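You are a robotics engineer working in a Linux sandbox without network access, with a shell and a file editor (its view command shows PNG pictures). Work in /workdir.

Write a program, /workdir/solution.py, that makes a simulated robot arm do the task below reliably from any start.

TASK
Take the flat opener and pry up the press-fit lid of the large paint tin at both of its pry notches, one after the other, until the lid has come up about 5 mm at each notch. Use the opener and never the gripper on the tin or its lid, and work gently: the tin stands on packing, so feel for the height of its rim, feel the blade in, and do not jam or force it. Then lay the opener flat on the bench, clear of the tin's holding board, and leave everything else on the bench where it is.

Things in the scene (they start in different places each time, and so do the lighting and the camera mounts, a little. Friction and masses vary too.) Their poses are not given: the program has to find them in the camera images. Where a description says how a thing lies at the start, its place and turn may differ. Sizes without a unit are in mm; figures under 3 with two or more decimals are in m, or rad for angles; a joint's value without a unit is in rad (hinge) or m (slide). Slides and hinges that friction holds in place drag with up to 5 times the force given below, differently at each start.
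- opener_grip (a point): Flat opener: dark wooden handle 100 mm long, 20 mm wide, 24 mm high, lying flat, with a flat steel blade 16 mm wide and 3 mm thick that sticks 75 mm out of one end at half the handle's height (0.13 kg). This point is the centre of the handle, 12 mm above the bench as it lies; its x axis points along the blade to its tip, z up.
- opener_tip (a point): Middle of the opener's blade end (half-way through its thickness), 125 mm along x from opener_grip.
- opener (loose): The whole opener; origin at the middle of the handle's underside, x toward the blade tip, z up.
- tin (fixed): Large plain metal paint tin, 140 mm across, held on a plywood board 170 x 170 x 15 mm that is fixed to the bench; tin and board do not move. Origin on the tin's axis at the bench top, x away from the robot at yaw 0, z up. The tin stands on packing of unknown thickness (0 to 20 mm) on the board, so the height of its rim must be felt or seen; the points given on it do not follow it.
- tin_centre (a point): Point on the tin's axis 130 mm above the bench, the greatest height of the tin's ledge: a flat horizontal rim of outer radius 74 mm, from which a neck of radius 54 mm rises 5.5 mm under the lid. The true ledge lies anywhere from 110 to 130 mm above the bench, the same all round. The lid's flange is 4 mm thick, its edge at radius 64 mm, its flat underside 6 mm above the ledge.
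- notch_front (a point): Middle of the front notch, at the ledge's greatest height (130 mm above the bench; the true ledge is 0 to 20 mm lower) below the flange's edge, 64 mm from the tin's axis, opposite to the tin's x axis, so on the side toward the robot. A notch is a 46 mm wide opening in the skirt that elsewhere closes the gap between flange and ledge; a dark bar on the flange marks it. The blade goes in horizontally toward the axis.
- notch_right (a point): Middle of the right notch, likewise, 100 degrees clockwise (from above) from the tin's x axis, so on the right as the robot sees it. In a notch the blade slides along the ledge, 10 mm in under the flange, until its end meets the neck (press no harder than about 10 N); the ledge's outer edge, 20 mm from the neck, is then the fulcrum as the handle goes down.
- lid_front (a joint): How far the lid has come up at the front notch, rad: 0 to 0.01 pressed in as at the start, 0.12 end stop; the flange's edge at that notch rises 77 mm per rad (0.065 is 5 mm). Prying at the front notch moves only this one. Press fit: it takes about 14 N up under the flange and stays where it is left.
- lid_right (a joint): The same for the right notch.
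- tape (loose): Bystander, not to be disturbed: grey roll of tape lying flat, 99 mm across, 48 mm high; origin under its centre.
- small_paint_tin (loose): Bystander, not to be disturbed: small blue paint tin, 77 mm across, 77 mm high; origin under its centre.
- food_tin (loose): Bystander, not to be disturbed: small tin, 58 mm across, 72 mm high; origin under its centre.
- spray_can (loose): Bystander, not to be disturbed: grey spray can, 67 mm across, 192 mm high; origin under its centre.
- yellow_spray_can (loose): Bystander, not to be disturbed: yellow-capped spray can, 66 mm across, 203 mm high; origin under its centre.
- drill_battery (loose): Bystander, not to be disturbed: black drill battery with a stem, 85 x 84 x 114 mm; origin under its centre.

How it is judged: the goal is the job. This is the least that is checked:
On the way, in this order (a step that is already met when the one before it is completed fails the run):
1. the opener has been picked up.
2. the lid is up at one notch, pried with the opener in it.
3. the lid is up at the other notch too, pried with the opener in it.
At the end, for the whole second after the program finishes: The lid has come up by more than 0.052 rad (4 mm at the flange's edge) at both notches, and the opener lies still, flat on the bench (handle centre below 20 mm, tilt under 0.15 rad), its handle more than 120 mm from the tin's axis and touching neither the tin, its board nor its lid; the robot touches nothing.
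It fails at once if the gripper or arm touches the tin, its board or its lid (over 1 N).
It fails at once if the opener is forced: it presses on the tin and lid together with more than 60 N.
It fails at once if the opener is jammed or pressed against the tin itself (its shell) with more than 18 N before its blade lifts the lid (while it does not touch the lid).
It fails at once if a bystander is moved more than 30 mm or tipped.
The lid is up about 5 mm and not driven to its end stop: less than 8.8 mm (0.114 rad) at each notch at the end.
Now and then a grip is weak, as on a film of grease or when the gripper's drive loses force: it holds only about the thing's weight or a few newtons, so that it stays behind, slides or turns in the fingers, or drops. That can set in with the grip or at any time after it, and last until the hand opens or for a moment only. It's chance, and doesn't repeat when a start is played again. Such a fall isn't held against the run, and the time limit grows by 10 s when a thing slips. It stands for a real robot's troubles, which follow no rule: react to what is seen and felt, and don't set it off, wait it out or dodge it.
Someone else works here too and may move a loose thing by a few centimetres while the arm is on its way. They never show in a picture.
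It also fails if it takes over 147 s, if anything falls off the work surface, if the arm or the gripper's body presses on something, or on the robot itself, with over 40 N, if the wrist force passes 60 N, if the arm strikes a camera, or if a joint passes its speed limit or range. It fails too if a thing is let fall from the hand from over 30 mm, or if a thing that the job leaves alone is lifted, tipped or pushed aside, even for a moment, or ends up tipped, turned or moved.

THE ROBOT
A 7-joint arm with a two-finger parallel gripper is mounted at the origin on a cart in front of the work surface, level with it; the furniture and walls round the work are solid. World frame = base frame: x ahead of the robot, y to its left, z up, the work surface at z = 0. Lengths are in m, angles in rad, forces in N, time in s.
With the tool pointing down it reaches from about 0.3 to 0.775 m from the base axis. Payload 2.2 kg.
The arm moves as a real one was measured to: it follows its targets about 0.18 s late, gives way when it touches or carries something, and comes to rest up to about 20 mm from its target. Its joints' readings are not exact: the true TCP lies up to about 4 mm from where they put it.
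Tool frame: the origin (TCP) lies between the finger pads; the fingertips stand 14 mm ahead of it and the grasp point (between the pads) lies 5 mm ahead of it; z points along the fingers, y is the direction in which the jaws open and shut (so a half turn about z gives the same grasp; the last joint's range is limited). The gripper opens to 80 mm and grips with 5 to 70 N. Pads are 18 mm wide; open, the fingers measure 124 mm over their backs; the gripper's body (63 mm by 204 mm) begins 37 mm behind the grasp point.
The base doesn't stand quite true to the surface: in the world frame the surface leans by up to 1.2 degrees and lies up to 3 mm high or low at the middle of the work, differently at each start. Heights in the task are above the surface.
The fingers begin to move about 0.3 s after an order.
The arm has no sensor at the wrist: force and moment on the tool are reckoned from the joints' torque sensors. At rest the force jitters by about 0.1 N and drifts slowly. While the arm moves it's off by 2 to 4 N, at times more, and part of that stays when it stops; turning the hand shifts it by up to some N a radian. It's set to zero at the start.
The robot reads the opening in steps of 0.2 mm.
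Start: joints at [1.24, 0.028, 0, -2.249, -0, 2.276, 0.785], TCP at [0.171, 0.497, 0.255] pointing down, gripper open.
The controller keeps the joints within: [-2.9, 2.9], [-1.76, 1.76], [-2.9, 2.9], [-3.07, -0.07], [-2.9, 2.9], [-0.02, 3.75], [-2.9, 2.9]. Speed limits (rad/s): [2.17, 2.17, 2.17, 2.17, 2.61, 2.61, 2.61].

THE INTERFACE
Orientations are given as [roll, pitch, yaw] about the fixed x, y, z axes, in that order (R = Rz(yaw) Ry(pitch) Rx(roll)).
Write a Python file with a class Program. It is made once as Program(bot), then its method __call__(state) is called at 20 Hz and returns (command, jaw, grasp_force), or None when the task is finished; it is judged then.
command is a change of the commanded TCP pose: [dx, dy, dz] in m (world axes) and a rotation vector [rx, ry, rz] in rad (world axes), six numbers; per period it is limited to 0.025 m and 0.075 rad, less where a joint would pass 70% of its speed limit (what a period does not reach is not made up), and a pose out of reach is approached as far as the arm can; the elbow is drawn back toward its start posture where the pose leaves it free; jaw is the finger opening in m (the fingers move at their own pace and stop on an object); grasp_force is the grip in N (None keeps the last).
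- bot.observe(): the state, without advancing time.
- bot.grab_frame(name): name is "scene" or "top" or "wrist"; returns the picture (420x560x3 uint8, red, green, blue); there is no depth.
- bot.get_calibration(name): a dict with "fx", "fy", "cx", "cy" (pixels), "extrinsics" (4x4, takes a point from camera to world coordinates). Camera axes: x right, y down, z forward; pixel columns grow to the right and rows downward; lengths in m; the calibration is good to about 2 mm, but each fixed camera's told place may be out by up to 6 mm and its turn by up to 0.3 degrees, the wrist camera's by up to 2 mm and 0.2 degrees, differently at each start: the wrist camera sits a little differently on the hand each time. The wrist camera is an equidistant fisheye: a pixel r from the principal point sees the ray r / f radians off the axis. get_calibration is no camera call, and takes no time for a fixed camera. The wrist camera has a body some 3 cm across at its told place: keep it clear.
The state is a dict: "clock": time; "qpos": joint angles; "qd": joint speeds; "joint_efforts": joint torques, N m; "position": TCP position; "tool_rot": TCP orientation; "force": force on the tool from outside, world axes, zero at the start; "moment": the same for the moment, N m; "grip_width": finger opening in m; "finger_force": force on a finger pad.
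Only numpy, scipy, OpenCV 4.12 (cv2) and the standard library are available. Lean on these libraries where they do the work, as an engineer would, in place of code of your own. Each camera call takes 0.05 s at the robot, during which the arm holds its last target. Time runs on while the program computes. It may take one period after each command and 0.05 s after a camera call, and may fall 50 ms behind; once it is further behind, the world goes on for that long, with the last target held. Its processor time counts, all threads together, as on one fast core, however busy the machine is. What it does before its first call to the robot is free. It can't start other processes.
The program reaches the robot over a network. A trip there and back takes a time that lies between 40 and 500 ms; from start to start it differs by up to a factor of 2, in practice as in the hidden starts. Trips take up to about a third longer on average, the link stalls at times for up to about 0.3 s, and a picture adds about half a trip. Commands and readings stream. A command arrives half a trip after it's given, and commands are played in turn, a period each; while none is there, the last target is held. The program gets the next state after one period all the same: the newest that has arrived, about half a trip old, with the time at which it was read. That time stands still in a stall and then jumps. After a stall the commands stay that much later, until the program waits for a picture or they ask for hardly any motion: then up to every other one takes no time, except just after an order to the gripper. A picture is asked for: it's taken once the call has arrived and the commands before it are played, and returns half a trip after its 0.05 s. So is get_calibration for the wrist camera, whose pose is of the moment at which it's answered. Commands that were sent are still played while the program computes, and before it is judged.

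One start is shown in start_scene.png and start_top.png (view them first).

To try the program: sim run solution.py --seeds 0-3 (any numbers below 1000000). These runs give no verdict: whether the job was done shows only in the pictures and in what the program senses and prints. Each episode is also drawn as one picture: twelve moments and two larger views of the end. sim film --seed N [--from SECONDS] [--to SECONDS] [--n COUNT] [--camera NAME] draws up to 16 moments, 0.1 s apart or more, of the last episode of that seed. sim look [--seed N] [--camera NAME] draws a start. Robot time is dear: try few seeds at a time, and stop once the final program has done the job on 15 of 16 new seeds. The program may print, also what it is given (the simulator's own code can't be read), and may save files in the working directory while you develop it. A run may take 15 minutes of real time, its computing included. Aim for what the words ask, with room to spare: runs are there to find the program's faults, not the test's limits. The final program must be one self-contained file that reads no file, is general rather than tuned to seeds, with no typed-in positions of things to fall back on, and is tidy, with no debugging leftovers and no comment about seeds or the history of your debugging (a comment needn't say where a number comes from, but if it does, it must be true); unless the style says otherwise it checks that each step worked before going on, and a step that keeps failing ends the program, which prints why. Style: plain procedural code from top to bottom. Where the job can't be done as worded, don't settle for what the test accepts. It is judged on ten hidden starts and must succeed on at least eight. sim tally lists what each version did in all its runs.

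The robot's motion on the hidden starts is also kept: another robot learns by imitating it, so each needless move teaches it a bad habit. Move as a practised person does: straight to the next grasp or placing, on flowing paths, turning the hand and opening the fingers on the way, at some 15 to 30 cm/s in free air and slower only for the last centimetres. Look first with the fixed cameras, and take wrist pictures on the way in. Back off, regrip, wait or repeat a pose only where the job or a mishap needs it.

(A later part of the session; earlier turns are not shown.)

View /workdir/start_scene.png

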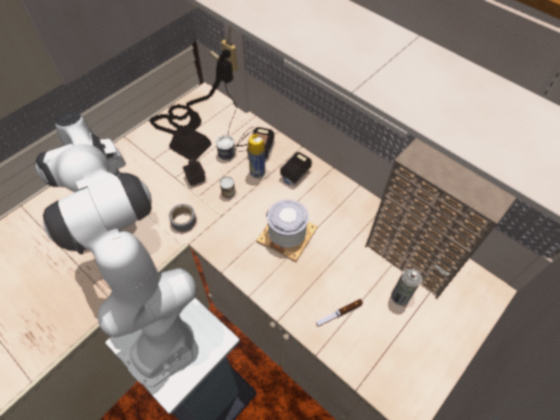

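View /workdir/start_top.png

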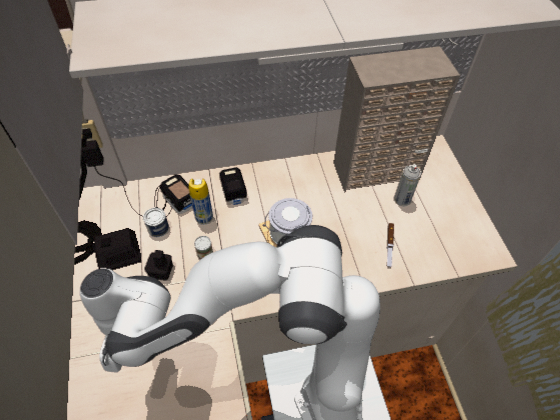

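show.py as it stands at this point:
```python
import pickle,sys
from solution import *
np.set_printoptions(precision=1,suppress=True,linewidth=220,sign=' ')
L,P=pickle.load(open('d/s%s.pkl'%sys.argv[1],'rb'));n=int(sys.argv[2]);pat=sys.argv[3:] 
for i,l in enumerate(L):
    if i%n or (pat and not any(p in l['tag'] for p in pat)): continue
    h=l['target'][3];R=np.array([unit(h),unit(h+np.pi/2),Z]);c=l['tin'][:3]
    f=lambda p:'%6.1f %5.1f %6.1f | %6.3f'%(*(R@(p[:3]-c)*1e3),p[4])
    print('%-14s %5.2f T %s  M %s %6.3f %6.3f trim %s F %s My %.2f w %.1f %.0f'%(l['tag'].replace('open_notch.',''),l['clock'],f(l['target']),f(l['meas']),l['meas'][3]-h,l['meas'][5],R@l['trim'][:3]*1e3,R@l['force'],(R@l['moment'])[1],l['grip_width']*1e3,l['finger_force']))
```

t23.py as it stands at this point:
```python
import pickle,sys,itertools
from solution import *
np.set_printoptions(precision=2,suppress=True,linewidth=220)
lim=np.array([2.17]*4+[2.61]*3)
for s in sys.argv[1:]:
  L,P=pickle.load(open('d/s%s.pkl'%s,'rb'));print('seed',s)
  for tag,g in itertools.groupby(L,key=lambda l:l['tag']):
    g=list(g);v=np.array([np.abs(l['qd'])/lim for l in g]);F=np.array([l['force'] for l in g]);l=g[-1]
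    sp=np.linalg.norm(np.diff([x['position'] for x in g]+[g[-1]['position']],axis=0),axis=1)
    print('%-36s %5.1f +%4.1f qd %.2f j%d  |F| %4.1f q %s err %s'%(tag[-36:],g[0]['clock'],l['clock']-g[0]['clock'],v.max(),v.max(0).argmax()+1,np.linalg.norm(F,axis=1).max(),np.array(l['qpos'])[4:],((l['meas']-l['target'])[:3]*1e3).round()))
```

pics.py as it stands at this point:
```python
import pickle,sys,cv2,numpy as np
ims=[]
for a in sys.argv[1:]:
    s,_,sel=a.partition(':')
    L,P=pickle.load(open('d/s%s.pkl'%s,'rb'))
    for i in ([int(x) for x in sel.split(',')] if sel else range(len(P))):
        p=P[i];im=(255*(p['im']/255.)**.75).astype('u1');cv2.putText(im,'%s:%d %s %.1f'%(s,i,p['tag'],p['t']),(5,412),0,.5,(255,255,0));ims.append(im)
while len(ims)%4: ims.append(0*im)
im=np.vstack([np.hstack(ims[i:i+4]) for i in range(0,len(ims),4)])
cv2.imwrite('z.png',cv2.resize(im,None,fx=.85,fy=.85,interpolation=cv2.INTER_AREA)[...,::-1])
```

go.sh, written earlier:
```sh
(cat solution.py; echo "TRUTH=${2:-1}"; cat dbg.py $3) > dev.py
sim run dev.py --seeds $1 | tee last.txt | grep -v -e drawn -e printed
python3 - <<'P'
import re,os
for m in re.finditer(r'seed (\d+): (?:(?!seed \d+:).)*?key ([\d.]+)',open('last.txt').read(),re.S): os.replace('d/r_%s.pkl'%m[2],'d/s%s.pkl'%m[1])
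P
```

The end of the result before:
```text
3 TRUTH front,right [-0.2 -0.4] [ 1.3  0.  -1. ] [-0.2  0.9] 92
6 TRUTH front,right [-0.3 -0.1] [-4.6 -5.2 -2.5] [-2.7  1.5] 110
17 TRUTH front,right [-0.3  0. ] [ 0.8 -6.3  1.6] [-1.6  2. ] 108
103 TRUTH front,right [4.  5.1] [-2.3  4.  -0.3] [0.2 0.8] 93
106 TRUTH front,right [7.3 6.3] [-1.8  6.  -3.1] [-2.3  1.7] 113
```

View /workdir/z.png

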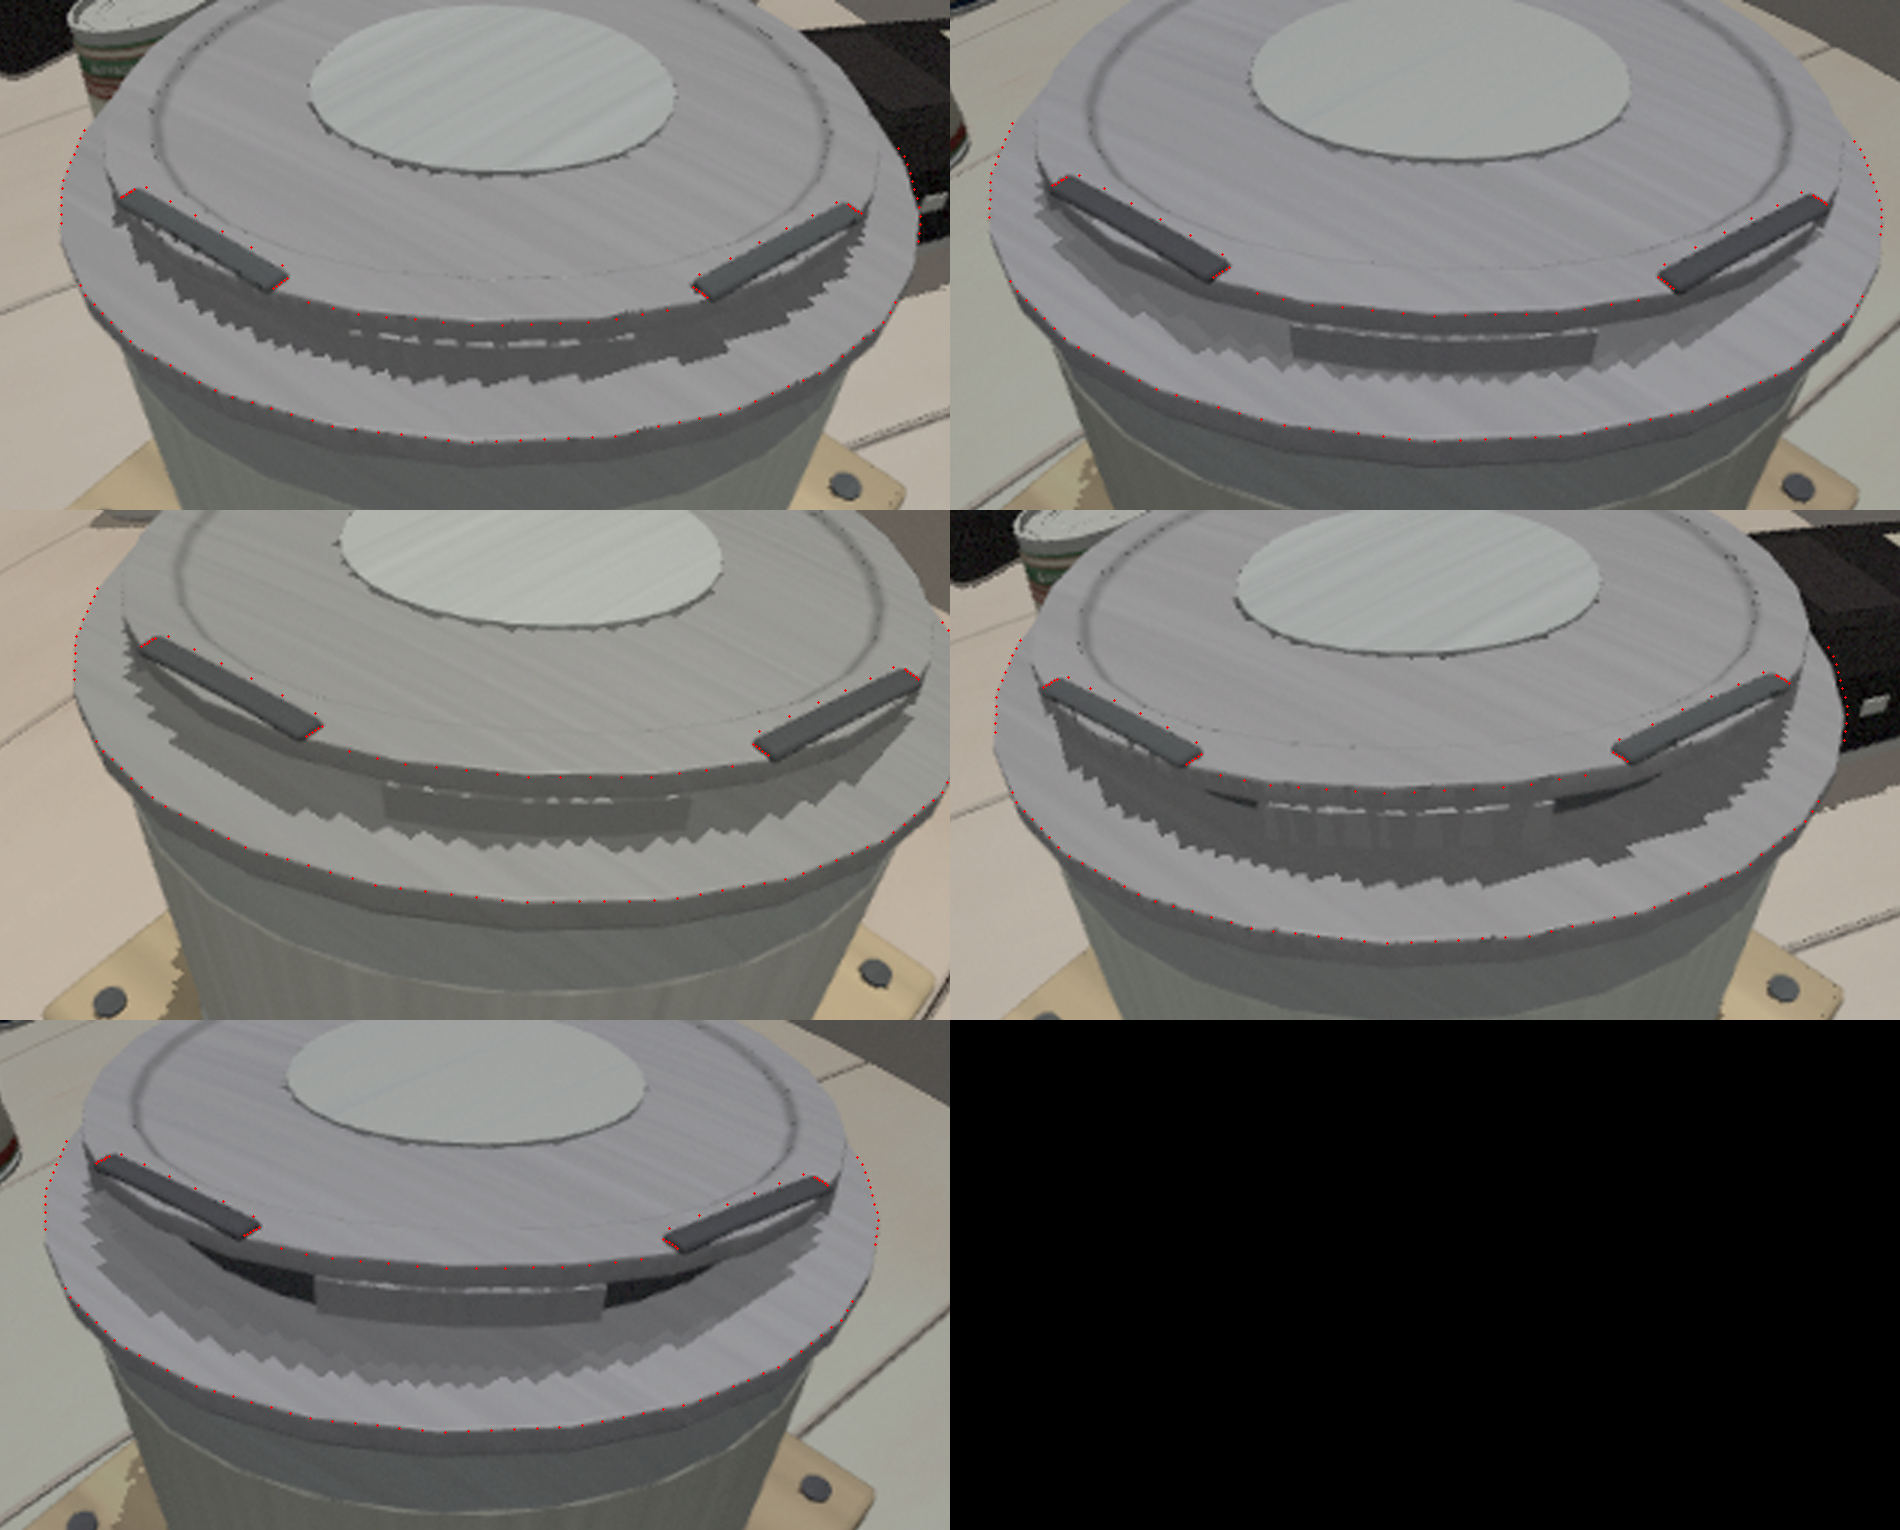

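```bash
cd /workdir && echo 'python3 truth.py $(grep -o "^seed [0-9]*: " last.txt | tr -dc "0-9\n")' >> go.sh && sh go.sh 3,6,12,16
```

```text
seed 3: ran (53.07 s, 0.33 s of it while the program computed)
  peaks (forces smoothed over 0.04 s; joint_speed as a share of its limit): {'wrist_N': 10.83, 'joint_speed': 0.51}; upsets: ['opener was moved 25 mm at 5.6 s']
    DBG right [ 0.7 -0.3 28.3] [-0.7  1.2 -0.7] 0.8 seen None felt 6.1 depth 19.7 pitch 0.59 extra 2.5 lean 0.39
    DBG front [ 0.2  0.6 -5.9] [-0.3  3.  -0.3] -1.3 seen 3.6 felt 5.5 depth 22.6 pitch 0.51 extra -2.6 lean 0.39
    DBG front [ 0.  -0.1  4.7] [-0.3  3.5 -0.2] -1.3 seen 4.7 felt 6.5 depth 21.9 pitch 0.56 extra -4.0 lean 0.39
    Done. The lid is up by 5.6 mm (front), 6.1 mm (right)
    done at 46.9 lag 14
    key 1.42025187
seed 6: ran (48.6 s, 0.32 s of it while the program computed)
  peaks (forces smoothed over 0.04 s; joint_speed as a share of its limit): {'wrist_N': 11.22, 'joint_speed': 0.59}
    DBG right [-0.1 -1.1 23.7] [-0.3  1.   0. ] 0.8 seen None felt 5.9 depth 19.4 pitch 0.59 extra 3.0 lean 0.41
    DBG front [ 0.9  1.9 -8.9] [0.2 3.3 0.2] -0.4 seen 5.5 felt 5.3 depth 21.5 pitch 0.52 extra -2.1 lean 0.40
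    Done. The lid is up by 5.4 mm (front), 5.9 mm (right)
    done at 42.9 lag 11
    key 1.46222574
seed 12: ran (51.21 s, 0.34 s of it while the program computed)
  peaks (forces smoothed over 0.04 s; joint_speed as a share of its limit): {'wrist_N': 12.18, 'joint_speed': 0.6}
    DBG right [ 0.  -1.2 30.6] [-2.1  1.1 -0.8] 1.1 seen None felt 6.0 depth 19.5 pitch 0.58 extra 3.7 lean 0.38
    DBG front [0.6 0.6 3.8] [-0.9  3.1 -0. ] -0.2 seen 5.0 felt 5.6 depth 21.2 pitch 0.54 extra -1.7 lean 0.38
    Done. The lid is up by 5.3 mm (front), 6.0 mm (right)
    done at 45.1 lag 10
    key 1.44007202
seed 16: ran (60.76 s, 0.36 s of it while the program computed)
  peaks (forces smoothed over 0.04 s; joint_speed as a share of its limit): {'wrist_N': 16.55, 'joint_speed': 0.52}; upsets: ['opener was moved 20 mm at 5.7 s']
    At 19.3 s: the blade did not go in to the neck.
    DBG right [ 0.  -0.4 15. ] [-0.2  2.3  0.1] 3.3 seen 9.5 felt 8.6 depth 25.4 pitch 0.55 extra 3.8 lean 0.53
    DBG front [ 0.3 -0.   7.8] [0.4 3.3 0.5] 0.2 seen 5.2 felt 5.8 depth 21.4 pitch 0.53 extra -1.6 lean 0.53
    Done. The lid is up by 5.5 mm (front), 9.1 mm (right)
    done at 54.7 lag 14
    key 1.45361273
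4 run
3 TRUTH front,right [4.3 5.4] [-2.6  4.3 -1.6] [-0.2  1. ] 104
6 TRUTH front,right [4.9 5.9] [-1.9  5.2 -3.3] [-2.4  1.7] 114
12 TRUTH front,right [5.  5.1] [-3.   5.1 -1. ] [-0.5  0.3] 93
16 TRUTH front,right [5.2 9. ] [-0.   5.3 -2.7] [-1.6  0.5] 107
```

```bash
cd /workdir && python3 show.py 16 4 insert pry withdraw | head -125; python3 t23.py 12; python3 pics.py 16:1,2,3,5 3:2,4,5,1 6:2,4 12:2,4
```

View /workdir/z.png

```text
insert.glide   14.34 T  -49.5   3.0   76.0 |  0.430  M  -47.6   2.2   71.8 |  0.449 -0.007 -0.002 trim [-0.4 -0.4  2.9] F [-1.5 -0.7 -0.6] My 0.42 w 19.5 70
insert.glide   14.53 T  -54.8   2.4   68.0 |  0.348  M  -47.6   2.2   71.9 |  0.449 -0.007 -0.002 trim [-0.3 -0.4  2.9] F [-1.5 -0.6 -0.7] My 0.42 w 19.5 70
insert.glide   14.70 T  -60.2   1.9   59.1 |  0.262  M  -47.6   2.2   71.9 |  0.449 -0.007 -0.002 trim [-0.3 -0.3  2.9] F [-1.5 -0.7 -0.7] My 0.41 w 19.5 70
insert.glide   14.85 T  -65.2   1.3   49.9 |  0.177  M  -47.6   2.2   71.9 |  0.449 -0.008 -0.002 trim [-0.2 -0.3  2.9] F [-1.5 -0.6 -0.6] My 0.41 w 19.5 70
insert.glide   15.13 T  -69.6   0.8   39.9 |  0.091  M  -49.2   3.2   70.3 |  0.430 -0.003  0.003 trim [-0.2 -0.2  2.9] F [-0.9 -0.5 -0.9] My 0.17 w 19.5 70
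insert.glide   15.28 T  -72.2   0.2   28.4 |  0.008  M  -52.4   3.3   65.7 |  0.374 -0.003  0.008 trim [-0.2 -0.2  2.9] F [-0.1 -1.4 -1.2] My -0.11 w 19.5 70
insert.glide   15.54 T  -70.6   0.0   20.1 | -0.028  M  -56.6   3.3   55.3 |  0.259 -0.002  0.011 trim [-0.1 -0.2  2.9] F [-0.2 -0.4 -1.6] My -0.35 w 19.5 70
insert.feel    15.72 T  -69.5  -0.0   15.4 | -0.030  M  -60.9   4.2   48.8 |  0.181 -0.002  0.012 trim [-0.2 -0.2  2.9] F [ 0.5 -0.5  0.6] My -0.26 w 19.5 70
insert.feel    15.84 T  -69.5  -0.0    9.4 | -0.030  M  -63.3   4.9   44.6 |  0.131 -0.003  0.012 trim [-0.4 -0.3  2.9] F [ 1.   0.1  0.2] My -0.49 w 19.5 70
insert.feel    16.08 T  -69.5  -0.0    3.5 | -0.030  M  -66.5   4.8   31.9 |  0.033 -0.003  0.012 trim [-0.6 -0.5  2.9] F [-1.6  0.4  1.5] My 0.02 w 19.5 70
insert.feel    16.33 T  -69.5  -0.0   -0.2 | -0.030  M  -64.0   3.8   15.9 | -0.015 -0.002  0.013 trim [-1.  -0.9  2.9] F [-1.3 -0.9  0.8] My -0.13 w 19.5 70
insert.feel    16.54 T  -69.5  -0.0   -2.2 | -0.030  M  -63.8   3.6   10.6 | -0.019 -0.001  0.012 trim [-1.8 -1.3  2.9] F [-0.6 -0.8  1. ] My -0.31 w 19.5 70
insert.feel    16.73 T  -69.5  -0.0   -3.8 | -0.030  M  -65.2   3.7    6.7 | -0.020 -0.000  0.010 trim [-2.3 -1.7  2.9] F [-0.9 -0.9  1.4] My -0.19 w 19.5 70
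insert.feel    16.93 T  -69.5  -0.0   -5.4 | -0.030  M  -65.5   4.0    0.6 | -0.020  0.001  0.010 trim [-2.8 -2.2  2.9] F [-1.6 -0.5  2.4] My 0.14 w 19.5 70
insert.feel    17.08 T  -69.5  -0.0   -7.0 | -0.030  M  -65.8   4.1   -2.4 | -0.020  0.002  0.010 trim [-3.4 -2.9  2.9] F [-0.8 -0.1  3.9] My -0.18 w 19.5 70
insert.feel    17.28 T  -69.5  -0.0   -8.6 | -0.030  M  -66.9   2.8   -2.1 | -0.022  0.002  0.007 trim [-4.  -3.5  2.9] F [-0.7  0.6  2.8] My -0.24 w 19.5 70
insert.feel    17.54 T  -67.6  -0.0   -9.0 | -0.030  M  -67.9   1.3   -2.6 | -0.024  0.002  0.006 trim [-4.1 -3.8  2.9] F [-0.2  0.8  4. ] My -0.27 w 19.5 70
insert.feel    17.72 T  -65.0  -0.0   -9.0 | -0.030  M  -68.3   0.7   -2.8 | -0.025  0.002  0.004 trim [-4.1 -4.   2.9] F [-0.2  0.9  4.2] My -0.36 w 19.5 70
insert.feel    17.92 T  -62.3  -0.0   -9.0 | -0.030  M  -68.9  -0.1   -3.1 | -0.026  0.003  0.002 trim [-4.1 -4.1  2.9] F [-0.2  0.9  4.6] My -0.38 w 19.5 70
insert.feel    18.11 T  -59.6  -0.0   -9.0 | -0.030  M  -69.4  -0.8   -3.6 | -0.027  0.003  0.001 trim [-4.1 -4.   2.9] F [-2.1  0.6  5.1] My 0.13 w 19.5 70
insert.feel    18.31 T  -56.6  -0.0   -9.0 | -0.030  M  -70.0   0.1   -8.4 | -0.028 -0.001  0.004 trim [-4.1 -3.9  2.9] F [-2.2 -0.5  1.6] My 0.09 w 19.5 70
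insert.feel    18.53 T  -54.0  -0.0   -9.0 | -0.030  M  -67.3   0.0  -11.1 | -0.031 -0.002  0.004 trim [-4.1 -3.9  2.9] F [-3.5 -0.4  0. ] My 0.30 w 19.5 70
insert.feel    18.73 T  -51.8  -0.0   -9.0 | -0.030  M  -66.4   0.5  -12.1 | -0.032 -0.003  0.005 trim [-4.1 -4.   2.9] F [-4.4 -0.4  0.9] My 0.50 w 19.5 70
withdraw.glide 18.93 T  -51.8  -0.0   -7.9 | -0.030  M  -66.3   0.4  -12.1 | -0.034 -0.003  0.004 trim [-3.9 -3.9  2.9] F [-5.5  0.1  1. ] My 0.67 w 19.5 70
withdraw.glide 19.11 T  -67.9  -0.0    0.8 | -0.030  M  -66.2   0.4  -12.2 | -0.036 -0.003  0.004 trim [-3.3 -3.3  2.9] F [-6.5  0.4  1. ] My 0.86 w 19.5 70
withdraw.glide 19.27 T  -76.0  -0.0    3.6 | -0.030  M  -66.2   0.4  -12.2 | -0.039 -0.004  0.004 trim [-2.8 -2.8  2.9] F [-7.   0.5  0.9] My 0.94 w 19.5 70
insert.glide   22.18 T  -62.4  -0.5   84.0 |  0.516  M  -50.1   0.2   81.7 |  0.528  0.001  0.010 trim [-0.7 -0.6  2.9] F [ 4.9  2.3  1.7] My 0.10 w 19.5 70
insert.glide   22.33 T  -64.8  -0.4   76.9 |  0.443  M  -50.1   0.2   81.7 |  0.528  0.001  0.010 trim [-0.6 -0.5  2.9] F [ 4.9  2.2  1.7] My 0.10 w 19.5 70
insert.glide   22.50 T  -67.4  -0.4   68.4 |  0.358  M  -50.1   0.2   81.7 |  0.528  0.001  0.010 trim [-0.5 -0.4  2.9] F [ 4.9  2.3  1.6] My 0.10 w 19.5 70
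insert.glide   22.69 T  -69.7  -0.3   59.6 |  0.272  M  -50.1   0.2   81.7 |  0.528  0.001  0.010 trim [-0.4 -0.4  2.9] F [ 4.9  2.3  1.6] My 0.10 w 19.5 70
insert.glide   22.94 T  -71.7  -0.2   50.3 |  0.186  M  -50.3   0.2   81.4 |  0.526  0.003  0.009 trim [-0.4 -0.3  2.9] F [ 4.8  3.1  0.9] My -0.04 w 19.5 70
insert.glide   23.12 T  -73.2  -0.1   40.5 |  0.101  M  -55.5   0.8   75.0 |  0.468  0.006  0.010 trim [-0.3 -0.3  2.9] F [ 2.1 -0.   0.1] My -0.15 w 19.5 70
insert.glide   23.35 T  -73.3  -0.0   29.2 |  0.016  M  -63.4   0.6   65.7 |  0.369  0.001  0.009 trim [-0.3 -0.2  2.9] F [ 0.2 -2.  -1.4] My -0.34 w 19.5 70
insert.glide   23.52 T  -71.0  -0.0   20.7 | -0.026  M  -66.1   0.6   59.1 |  0.298 -0.001  0.010 trim [-0.2 -0.2  2.9] F [-1.  -2.8  0.3] My 0.01 w 19.5 70
insert.feel    23.75 T  -69.5   0.0   15.4 | -0.030  M  -67.4   1.3   50.0 |  0.203 -0.002  0.012 trim [-0.3 -0.2  2.9] F [-0.6 -3.1  1.7] My 0.04 w 19.5 70
insert.feel    23.94 T  -69.5   0.0    9.4 | -0.030  M  -67.9   2.7   42.5 |  0.122 -0.003  0.012 trim [-0.5 -0.3  2.9] F [ 0.4 -3.   0.7] My -0.41 w 19.5 70
insert.feel    24.17 T  -69.5   0.0    3.5 | -0.030  M  -67.4   4.3   32.3 |  0.032 -0.003  0.011 trim [-0.8 -0.5  2.9] F [-2.3 -2.2  3. ] My 0.30 w 19.5 70
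insert.feel    24.26 T  -69.5   0.0   -1.5 | -0.030  M  -65.9   4.4   27.4 |  0.007 -0.003  0.011 trim [-1.3 -0.8  2.9] F [-2.4 -1.6  3.4] My 0.35 w 19.5 70
insert.feel    24.53 T  -69.5   0.0   -4.7 | -0.030  M  -62.6   4.0   13.3 | -0.017 -0.002  0.012 trim [-2.  -1.3  2.9] F [-1.2 -0.1  2. ] My -0.06 w 19.5 70
insert.feel    24.73 T  -69.5   0.0   -6.4 | -0.030  M  -64.5   4.6    6.9 | -0.019 -0.001  0.012 trim [-2.7 -1.8  2.9] F [-0.8 -0.8  2.2] My -0.12 w 19.5 70
insert.feel    24.89 T  -69.5   0.0   -8.0 | -0.030  M  -65.0   4.7    3.1 | -0.019  0.000  0.010 trim [-3.2 -2.4  2.9] F [-0.   0.2  5.6] My -0.14 w 19.5 70
insert.feel    25.12 T  -69.5   0.0   -9.6 | -0.030  M  -65.6   3.6    2.9 | -0.020  0.002  0.007 trim [-3.8 -2.9  2.9] F [-0.1  0.6  5.8] My -0.24 w 19.5 70
insert.feel    25.29 T  -67.2   0.0   -9.6 | -0.030  M  -66.5   1.5    2.4 | -0.023  0.003  0.004 trim [-3.8 -3.3  2.9] F [-0.3  0.7  7.2] My -0.22 w 19.5 70
insert.feel    25.54 T  -64.8  -0.0   -9.6 | -0.030  M  -67.5  -0.2    2.1 | -0.025  0.005  0.001 trim [-3.8 -3.4  2.9] F [-0.   1.3  7.8] My -0.30 w 19.5 70
insert.feel    25.77 T  -62.3  -0.0   -9.6 | -0.030  M  -68.1  -1.2    1.8 | -0.026  0.005 -0.002 trim [-3.8 -3.2  2.9] F [ 0.2  1.3  8.6] My -0.32 w 19.5 70
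insert.feel    25.96 T  -59.7   0.0   -9.6 | -0.030  M  -68.4  -1.8    1.6 | -0.027  0.005 -0.003 trim [-3.8 -2.9  2.9] F [ 0.   1.7  8.9] My -0.34 w 19.5 70
insert.feel    26.16 T  -57.1  -0.0   -9.6 | -0.030  M  -68.3  -2.0    1.6 | -0.027  0.004 -0.004 trim [-3.8 -2.5  2.9] F [-1.   2.1  8.8] My -0.15 w 19.5 70
insert.feel    26.35 T  -54.6  -0.0   -9.6 | -0.030  M  -67.9  -2.4    1.7 | -0.028  0.002 -0.006 trim [-3.8 -2.2  2.9] F [-2.   0.5  8.2] My -0.07 w 19.5 70
insert.feel    26.56 T  -52.2  -0.0   -9.6 | -0.030  M  -65.5  -3.5    1.8 | -0.028  0.001 -0.009 trim [-3.8 -1.6  2.9] F [-2.2  0.6  7.3] My -0.15 w 19.5 70
insert.feel    26.75 T  -50.5  -0.0   -9.6 | -0.030  M  -62.9  -4.3    1.8 | -0.029  0.001 -0.011 trim [-3.8 -0.9  2.9] F [-2.3 -0.4  7.9] My -0.08 w 19.5 70
insert.feel    26.95 T  -48.9  -0.0   -9.6 | -0.030  M  -60.9  -4.7    1.8 | -0.030  0.001 -0.012 trim [-3.8 -0.1  2.9] F [-2.5 -1.7  8.8] My 0.11 w 19.5 70
insert.feel    27.12 T  -47.3  -0.0   -9.6 | -0.030  M  -58.8  -4.7    1.9 | -0.030  0.000 -0.013 trim [-3.8  0.7  2.9] F [-2.8 -1.7  9. ] My 0.21 w 19.5 70
insert.feel    27.32 T  -45.7  -0.0   -9.6 | -0.030  M  -56.4  -4.5    1.9 | -0.029  0.001 -0.014 trim [-3.8  1.6  2.9] F [-3.  -1.2  9.4] My 0.34 w 19.5 70
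insert.feel    27.57 T  -44.1  -0.0   -9.6 | -0.030  M  -54.0  -3.9    2.0 | -0.030  0.001 -0.014 trim [-3.8  2.4  2.9] F [-3.2 -1.7  9. ] My 0.32 w 19.5 70
insert.feel    27.75 T  -42.5  -0.0   -9.6 | -0.030  M  -52.6  -3.4    2.0 | -0.030  0.001 -0.013 trim [-3.8  3.   2.9] F [-3.1 -2.1  9. ] My 0.29 w 19.5 70
insert.feel    27.97 T  -40.9  -0.0   -9.6 | -0.030  M  -51.0  -2.6    2.1 | -0.029  0.002 -0.013 trim [-3.8  3.6  2.9] F [-3.8 -2.5  8.9] My 0.38 w 19.5 70
pry            28.12 T  -42.4  -0.6   -6.8 | -0.028  M  -50.7  -2.4    2.1 | -0.031  0.001 -0.013 trim [-3.8  3.9  2.9] F [-4.6 -3.7  8.2] My 0.43 w 19.5 70
pry            28.32 T  -48.1  -1.9   -0.5 |  0.000  M  -50.7  -2.4    2.1 | -0.032 -0.000 -0.014 trim [-3.8  3.9  2.9] F [-5.1 -3.9  8.2] My 0.57 w 19.5 70
pry            28.53 T  -50.0  -2.3    2.3 |  0.051  M  -50.6  -2.2    2.1 | -0.034 -0.001 -0.014 trim [-3.8  3.9  2.9] F [-5.8 -4.3  8.3] My 0.70 w 19.5 70
pry            28.75 T  -50.7  -2.4    3.9 |  0.103  M  -50.6  -1.9    2.1 | -0.035 -0.002 -0.014 trim [-3.8  3.9  2.9] F [-6.2 -4.7  8.2] My 0.78 w 19.5 70
pry            28.88 T  -51.1  -2.4    5.1 |  0.155  M  -50.6  -1.7    2.2 | -0.035 -0.002 -0.014 trim [-3.8  3.9  2.9] F [-6.  -4.3  7.4] My 0.69 w 19.5 70
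pry            29.12 T  -51.4  -2.4    6.1 |  0.207  M  -50.9  -1.2    2.9 | -0.020 -0.006 -0.009 trim [-3.8  3.9  2.9] F [-2.  -3.7  6.4] My 0.15 w 19.5 70
pry            29.36 T  -51.7  -2.4    7.2 |  0.259  M  -51.1  -0.8    3.9 |  0.042 -0.005 -0.003 trim [-3.8  3.9  2.9] F [ 0.1 -2.5  5.7] My -0.34 w 19.5 70
pry            29.55 T  -52.1  -2.4    8.1 |  0.311  M  -51.7  -0.2    4.8 |  0.094 -0.004 -0.001 trim [-3.8  3.9  2.9] F [-0.8 -1.   6. ] My -0.02 w 19.5 70
pry            29.73 T  -52.5  -2.4    9.1 |  0.363  M  -52.3   0.6    5.7 |  0.141 -0.003  0.000 trim [-3.8  3.9  2.9] F [-0.9 -1.6  5.2] My 0.01 w 19.5 70
pry            29.96 T  -53.0  -2.4   10.0 |  0.415  M  -52.7   1.4    7.3 |  0.202 -0.004 -0.002 trim [-3.8  3.9  2.9] F [-3.4 -2.3  2.8] My 0.72 w 19.5 70
pry            30.15 T  -53.5  -2.4   10.9 |  0.466  M  -52.9   1.5    8.0 |  0.249 -0.004 -0.003 trim [-3.8  3.9  2.9] F [-5.4 -1.4  2.5] My 1.12 w 19.5 70
pry            30.37 T  -53.9  -2.4   11.6 |  0.505  M  -53.2   1.7    8.7 |  0.302 -0.005 -0.001 trim [-3.8  3.9  2.9] F [-7.4 -1.3  1.8] My 1.48 w 19.5 70
pry            30.57 T  -54.3  -2.4   12.1 |  0.536  M  -53.6   1.7    9.2 |  0.351 -0.008  0.006 trim [-3.8  3.9  2.9] F [-7.8 -0.2  2.7] My 1.57 w 19.5 70
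pry            30.75 T  -54.6  -2.4   12.5 |  0.561  M  -53.8   1.6    9.4 |  0.397 -0.009  0.015 trim [-3.8  3.9  2.9] F [-8.7 -0.4  4.4] My 1.71 w 19.5 70
pry            30.97 T  -54.8  -2.4   12.8 |  0.580  M  -54.3   1.6    9.9 |  0.451 -0.008  0.018 trim [-3.8  3.9  2.9] F [-10.6  -0.6   5.1] My 2.15 w 19.5 70
pry            31.17 T  -55.0  -2.4   13.0 |  0.594  M  -53.9   2.0   10.1 |  0.486 -0.002  0.019 trim [-3.8  3.9  2.9] F [-8.8  2.2  5.5] My 2.93 w 19.5 70
pry.look       31.37 T  -55.0  -2.4   13.0 |  0.594  M  -52.3   2.7   11.4 |  0.508  0.008  0.018 trim [-3.2  3.3  2.9] F [-8.6  3.1  5.5] My 3.21 w 19.5 70
withdraw.glide 32.42 T  -55.2  -1.6   13.3 |  0.581  M  -49.2   3.7   13.8 |  0.548  0.025  0.014 trim [-2.7  2.8  2.9] F [-7.6  4.2  6.7] My 4.61 w 19.5 70
withdraw.glide 32.65 T  -57.6  -0.6   11.6 |  0.508  M  -49.2   3.7   13.8 |  0.548  0.025  0.014 trim [-2.3  2.4  2.9] F [-7.6  4.2  6.7] My 4.61 w 19.5 70
withdraw.glide 32.83 T  -61.0  -0.3    9.4 |  0.423  M  -49.2   3.7   13.8 |  0.548  0.025  0.014 trim [-2.   2.   2.9] F [-7.6  4.1  6.7] My 4.61 w 19.5 70
withdraw.glide 33.05 T  -64.6  -0.1    7.3 |  0.337  M  -49.2   3.7   13.8 |  0.548  0.025  0.014 trim [-1.7  1.7  2.9] F [-7.7  4.4  6.7] My 4.63 w 19.5 70
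withdraw.glide 33.23 T  -68.5  -0.0    5.5 |  0.251  M  -49.8   3.6   13.8 |  0.545  0.026  0.013 trim [-1.4  1.5  2.9] F [-1.1  1.7  4.3] My 1.87 w 19.5 70
withdraw.glide 33.45 T  -72.7  -0.0    4.1 |  0.165  M  -52.9   2.7   13.0 |  0.503  0.013  0.013 trim [-1.2  1.3  2.9] F [-0.4 -1.3 -0.6] My -0.05 w 19.5 70
withdraw.glide 33.64 T  -75.5  -0.0    3.4 |  0.113  M  -59.1   1.9    8.3 |  0.424  0.004  0.012 trim [-1.   1.1  2.9] F [-1.4 -0.9  0.4] My 0.03 w 19.5 70
insert.glide   36.03 T  -55.5   2.0   83.6 |  0.528  M  -52.7   3.4   80.3 |  0.521  0.011 -0.008 trim [-0.2 -0.1  2.9] F [-4.6 -0.7 -0.9] My 0.83 w 19.5 70
insert.glide   37.17 T  -58.2   1.8   78.0 |  0.468  M  -52.6   3.7   80.3 |  0.521  0.010 -0.007 trim [-0.1 -0.1  2.9] F [-3.8  2.2 -0.8] My 0.86 w 19.5 70
insert.glide   37.38 T  -61.8   1.5   69.7 |  0.382  M  -52.6   3.8   80.3 |  0.521  0.010 -0.007 trim [-0.1 -0.1  2.9] F [-3.8  2.1 -0.8] My 0.86 w 19.5 70
insert.glide   37.58 T  -65.2   1.2   61.2 |  0.297  M  -52.6   3.8   80.3 |  0.521  0.009 -0.007 trim [-0.1 -0.1  2.9] F [-3.8  2.1 -0.8] My 0.84 w 19.5 70
insert.glide   37.69 T  -68.4   0.9   52.4 |  0.211  M  -52.6   3.8   80.3 |  0.521  0.008 -0.007 trim [-0.1 -0.1  2.9] F [-3.7  1.9 -0.7] My 0.85 w 19.5 70
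insert.glide   37.92 T  -71.0   0.6   43.0 |  0.125  M  -58.3   5.8   74.6 |  0.477  0.006 -0.003 trim [-0.1 -0.1  2.9] F [-4.2  0.6 -1.7] My 0.75 w 19.5 70
insert.glide   38.13 T  -72.7   0.2   32.4 |  0.040  M  -64.1   7.1   68.7 |  0.392  0.004  0.000 trim [-0.1 -0.   2.9] F [-3.9  0.8 -2.5] My 0.44 w 19.5 70
insert.glide   38.38 T  -71.9   0.0   22.9 | -0.019  M  -66.5   6.4   62.4 |  0.328  0.004  0.002 trim [-0.1 -0.   2.9] F [-3.8  1.3 -1.6] My 0.31 w 19.5 70
insert.glide   38.56 T  -69.5  -0.0   18.4 | -0.030  M  -69.9   6.4   55.3 |  0.256  0.003  0.004 trim [-0.  -0.   2.9] F [-3.1  1.2 -0.9] My 0.14 w 19.5 70
insert.feel    38.78 T  -69.5  -0.0   12.4 | -0.030  M  -73.1   6.2   45.4 |  0.161  0.003  0.004 trim [ 0.1 -0.3  2.9] F [-3.9  2.3 -1. ] My 0.07 w 19.5 70
insert.feel    38.98 T  -69.5  -0.0    6.4 | -0.030  M  -75.4   5.9   35.5 |  0.076  0.004  0.003 trim [ 0.2 -0.5  2.9] F [-3.9  1.8  0.7] My 0.16 w 19.5 70
insert.feel    39.16 T  -69.5  -0.0    1.1 | -0.030  M  -75.1   5.6   26.2 |  0.013  0.004  0.002 trim [ 0.4 -0.9  2.9] F [-4.8  1.8  1.7] My 0.36 w 19.5 70
insert.feel    39.38 T  -69.5  -0.0   -2.2 | -0.030  M  -70.5   5.4   15.9 | -0.019  0.005  0.001 trim [ 0.6 -1.5  2.9] F [-5.3  2.8  1.1] My 0.29 w 19.5 70
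insert.feel    39.58 T  -69.5  -0.0   -4.2 | -0.030  M  -70.3   4.9   10.5 | -0.026  0.004  0.003 trim [ 0.6 -2.2  2.9] F [-5.1  2.8  1.4] My 0.29 w 19.5 70
insert.feel    39.77 T  -69.5  -0.0   -5.8 | -0.030  M  -71.8   3.6    6.5 | -0.030  0.000  0.007 trim [ 0.8 -2.6  2.9] F [-4.9  2.8  1.8] My 0.28 w 19.5 70
insert.feel    39.90 T  -69.5  -0.0   -7.4 | -0.030  M  -72.0   2.9    3.5 | -0.030 -0.001  0.008 trim [ 1.2 -3.   2.9] F [-4.2  3.3  1.8] My 0.09 w 19.5 70
insert.feel    40.18 T  -69.5  -0.0   -9.0 | -0.030  M  -71.0   1.5    2.6 | -0.026 -0.003  0.010 trim [ 1.5 -3.4  2.9] F [-4.6  3.8  4.1] My 0.20 w 19.5 70
insert.feel    40.33 T  -68.0   0.0   -9.8 | -0.030  M  -70.1   0.3    2.2 | -0.025 -0.005  0.011 trim [ 1.6 -3.5  2.9] F [-5.2  4.1  5.4] My 0.34 w 19.5 70
insert.feel    40.58 T  -65.2   0.0   -9.8 | -0.030  M  -69.2  -0.9    2.0 | -0.023 -0.007  0.012 trim [ 1.6 -3.4  2.9] F [-5.3  3.9  6. ] My 0.32 w 19.5 70
insert.feel    40.78 T  -62.5   0.0   -9.8 | -0.030  M  -68.8  -1.3    1.8 | -0.022 -0.008  0.013 trim [ 1.6 -3.2  2.9] F [-5.3  3.6  6.8] My 0.37 w 19.5 70
insert.feel    40.90 T  -59.8   0.0   -9.8 | -0.030  M  -68.4  -1.5    1.7 | -0.022 -0.008  0.012 trim [ 1.6 -2.9  2.9] F [-5.1  3.5  7. ] My 0.33 w 19.5 70
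insert.feel    41.17 T  -57.3  -0.0   -9.8 | -0.030  M  -67.3  -1.9    1.6 | -0.021 -0.007  0.007 trim [ 1.6 -2.6  2.9] F [-5.9  3.2  7. ] My 0.32 w 19.5 70
insert.feel    41.38 T  -55.2  -0.0   -9.8 | -0.030  M  -63.9  -1.4    1.6 | -0.018 -0.004  0.002 trim [ 1.6 -2.3  2.9] F [-7.2  2.7  7.3] My 0.56 w 19.5 70
insert.feel    41.57 T  -53.6  -0.0   -9.8 | -0.030  M  -60.5  -0.7    1.6 | -0.016  0.001 -0.003 trim [ 1.6 -2.1  2.9] F [-7.7  2.3  7.5] My 0.63 w 19.5 70
insert.feel    41.67 T  -52.0  -0.0   -9.8 | -0.030  M  -58.7  -0.3    1.7 | -0.015  0.004 -0.007 trim [ 1.6 -2.   2.9] F [-7.7  2.3  6.9] My 0.51 w 19.5 70
insert.feel    41.91 T  -50.4  -0.0   -9.8 | -0.030  M  -55.6   0.5    1.7 | -0.017  0.008 -0.011 trim [ 1.6 -2.1  2.9] F [-7.9  2.2  7.2] My 0.60 w 19.5 70
insert.feel    42.17 T  -48.8  -0.0   -9.8 | -0.030  M  -53.8   0.8    1.6 | -0.022  0.009 -0.012 trim [ 1.6 -2.3  2.9] F [-8.9  1.7  7.6] My 0.80 w 19.5 70
pry            42.39 T  -50.5   0.3   -5.0 | -0.024  M  -53.8   0.7    1.5 | -0.028  0.008 -0.011 trim [ 1.6 -2.3  2.9] F [-9.8  1.8  7.5] My 0.89 w 19.5 70
pry            42.53 T  -52.8   0.6   -0.2 |  0.012  M  -53.8   0.7    1.4 | -0.031  0.008 -0.011 trim [ 1.6 -2.3  2.9] F [-9.9  1.5  7.6] My 0.92 w 19.5 70
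pry            42.76 T  -53.6   0.7    2.2 |  0.064  M  -53.7   0.7    1.3 | -0.037  0.007 -0.010 trim [ 1.6 -2.3  2.9] F [-10.7   1.5   7.8] My 1.07 w 19.5 70
pry            42.98 T  -54.0   0.7    3.6 |  0.116  M  -53.7   0.6    1.2 | -0.043  0.006 -0.009 trim [ 1.6 -2.3  2.9] F [-12.    1.5   7.5] My 1.15 w 19.5 70
pry            43.17 T  -54.3   0.8    4.8 |  0.168  M  -53.7   0.5    1.2 | -0.045  0.005 -0.007 trim [ 1.6 -2.3  2.9] F [-11.4   2.    7.4] My 1.05 w 19.5 70
pry            43.35 T  -54.6   0.8    5.8 |  0.220  M  -53.7   0.3    2.0 | -0.032  0.005 -0.006 trim [ 1.6 -2.3  2.9] F [-10.4   3.1   5.5] My 1.02 w 19.5 70
pry            43.58 T  -54.9   0.8    6.8 |  0.272  M  -53.6  -0.6    3.0 |  0.024  0.003 -0.006 trim [ 1.6 -2.3  2.9] F [-8.5  3.3  5.8] My 1.01 w 19.5 70
pry            43.77 T  -55.3   0.8    7.8 |  0.324  M  -53.6  -1.3    3.8 |  0.077 -0.001 -0.006 trim [ 1.6 -2.3  2.9] F [-7.7  2.7  6.2] My 1.01 w 19.5 70
pry            43.97 T  -55.7   0.8    8.7 |  0.376  M  -53.6  -1.6    4.7 |  0.133 -0.004 -0.005 trim [ 1.6 -2.3  2.9] F [-7.6  3.1  6. ] My 1.04 w 19.5 70
pry            44.17 T  -56.2   0.8    9.6 |  0.423  M  -53.6  -1.7    5.8 |  0.192 -0.005 -0.004 trim [ 1.6 -2.3  2.9] F [-8.7  2.8  5.6] My 1.27 w 19.5 70
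pry            44.33 T  -56.5   0.8   10.2 |  0.458  M  -53.8  -1.5    6.8 |  0.233 -0.005 -0.004 trim [ 1.6 -2.3  2.9] F [-8.4  1.5  5.7] My 1.43 w 19.5 70
pry            44.58 T  -56.8   0.8   10.6 |  0.484  M  -54.1  -1.0    8.0 |  0.299 -0.006 -0.003 trim [ 1.6 -2.3  2.9] F [-10.7   1.4   5.8] My 2.00 w 19.5 70
pry            44.62 T  -57.0   0.8   11.0 |  0.504  M  -54.2  -1.0    8.2 |  0.313 -0.006 -0.002 trim [ 1.6 -2.3  2.9] F [-11.5   2.1   5.8] My 2.18 w 19.5 70
pry            44.92 T  -57.2   0.8   11.2 |  0.518  M  -54.7  -0.3    9.5 |  0.392 -0.005  0.000 trim [ 1.6 -2.3  2.9] F [-12.9   2.9   4.3] My 2.34 w 19.5 70
pry            45.15 T  -57.3   0.8   11.4 |  0.528  M  -55.1   0.1   10.3 |  0.439 -0.004  0.001 trim [ 1.6 -2.3  2.9] F [-13.1   2.3   4.5] My 2.45 w 19.5 70
pry.look       45.37 T  -57.3   0.8   11.5 |  0.535  M  -55.2   0.3   10.7 |  0.460 -0.004  0.001 trim [ 1.5 -2.2  2.9] F [-12.5   2.5   3.8] My 2.34 w 19.5 70
pry.look       45.58 T  -57.3   0.8   11.5 |  0.535  M  -55.4   0.5   11.1 |  0.485 -0.002  0.002 trim [ 1.3 -1.9  2.9] F [-12.5   2.3   4.7] My 2.46 w 19.5 70
withdraw.glide 46.82 T  -59.1   0.4   10.3 |  0.509  M  -56.0   1.0   12.0 |  0.535  0.001 -0.002 trim [ 1.1 -1.6  2.9] F [-12.2   2.6   3.4] My 2.44 w 19.5 70
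seed 12
look_for_opener.travel.glide           0.0 + 5.2 qd 0.54 j7  |F|  5.5 q [ 0.15  2.6  -1.91] err [-15.  98.  35.]
look_for_opener.look                   5.3 + 0.3 qd 0.43 j7  |F|  2.2 q [ 0.27  2.6  -2.2 ] err [-6. 19. 14.]
pick_up.glide                          5.6 + 4.5 qd 0.33 j6  |F|  4.7 q [ 0.12  3.27 -2.02] err [ 2.  1. 41.]
pick_up                               10.2 + 1.5 qd 0.15 j2  |F|  3.8 q [ 0.11  3.4  -1.99] err [ 1. -1. -1.]
pen_notch.look_at_notch.travel.glide  11.8 + 2.8 qd 0.31 j6  |F|  5.6 q [ 0.17  2.42 -1.17] err [-44. -36. -11.]
open_notch.look_at_notch.look         14.6 + 0.2 qd 0.18 j4  |F|  2.9 q [ 0.2   2.34 -1.07] err [-13.  -2.   6.]
open_notch.insert.glide               14.9 + 1.9 qd 0.21 j5  |F|  3.8 q [-0.12  2.37 -0.77] err [-7.  2. 24.]
open_notch.insert.feel                16.9 + 3.9 qd 0.19 j5  |F|  6.1 q [-0.38  2.4  -0.49] err [ 4. -8.  3.]
open_notch.pry                        20.8 + 3.4 qd 0.11 j5  |F| 11.5 q [ 0.17  2.42 -1.03] err [-5.  1. -3.]
open_notch.pry.look                   24.2 + 0.2 qd 0.03 j5  |F| 11.2 q [ 0.18  2.41 -1.04] err [-5.  1. -2.]
open_notch.withdraw.glide             24.5 + 2.0 qd 0.17 j5  |F| 12.1 q [-0.08  2.44 -0.81] err [-1. 10. -0.]
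pen_notch.look_at_notch.travel.glide  26.6 + 1.8 qd 0.52 j7  |F|  4.2 q [-0.02  2.41  0.38] err [ 17. -28.   2.]
open_notch.look_at_notch.look         28.4 + 0.3 qd 0.44 j7  |F|  2.3 q [-0.    2.49  0.65] err [1. 0. 4.]
open_notch.insert.glide               28.8 + 1.9 qd 0.21 j6  |F|  4.4 q [-0.01  2.23  0.73] err [-4.  6. 26.]
open_notch.insert.feel                30.7 + 3.2 qd 0.19 j6  |F|  5.2 q [-0.02  2.05  0.76] err [-4.  0.  3.]
open_notch.pry                        33.9 + 3.0 qd 0.16 j6  |F| 11.8 q [0.03 2.84 0.71] err [1. 1. 1.]
open_notch.pry.look                   37.0 + 0.2 qd 0.06 j6  |F|  7.8 q [0.04 2.88 0.71] err [1. 1. 1.]
open_notch.withdraw.glide             37.2 + 2.0 qd 0.27 j6  |F|  9.0 q [0.01 2.59 0.72] err [9. 4. 0.]
lay_down.travel.glide                 39.2 + 1.3 qd 0.25 j6  |F|  5.6 q [-0.09  2.26  0.62] err [-39.  37.  85.]
lay_down.feel                         40.6 + 1.5 qd 0.32 j2  |F|  6.2 q [-0.09  2.35  0.57] err [-2. -0.  9.]
lay_down.let_go                       42.2 + 0.7 qd 0.01 j1  |F| 10.5 q [-0.09  2.35  0.57] err [-2.  0.  1.]
lay_down.let_go.glide                 43.0 + 1.1 qd 0.30 j2  |F|  5.5 q [-0.07  2.49  0.53] err [ 10.  -1. -30.]
lay_down.look                         44.2 + 0.3 qd 0.25 j2  |F|  4.2 q [-0.01  2.64  0.47] err [ 2. -1. -4.]
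truth.glide                           44.5 + 3.3 qd 0.60 j7  |F|  5.0 q [ 1.33  2.51 -1.37] err [-25.  -9.  80.]
truth                                 47.8 + 0.7 qd 0.52 j7  |F|  4.1 q [ 1.61  2.42 -1.7 ] err [-2.  5. -2.]
truth.look                            48.6 + 0.3 qd 0.04 j1  |F|  3.9 q [ 1.61  2.42 -1.71] err [-2.  4. -1.]
                                      48.9 + 0.0 qd 0.04 j1  |F|  4.0 q [ 1.61  2.42 -1.71] err [-1.  2. -0.]
```

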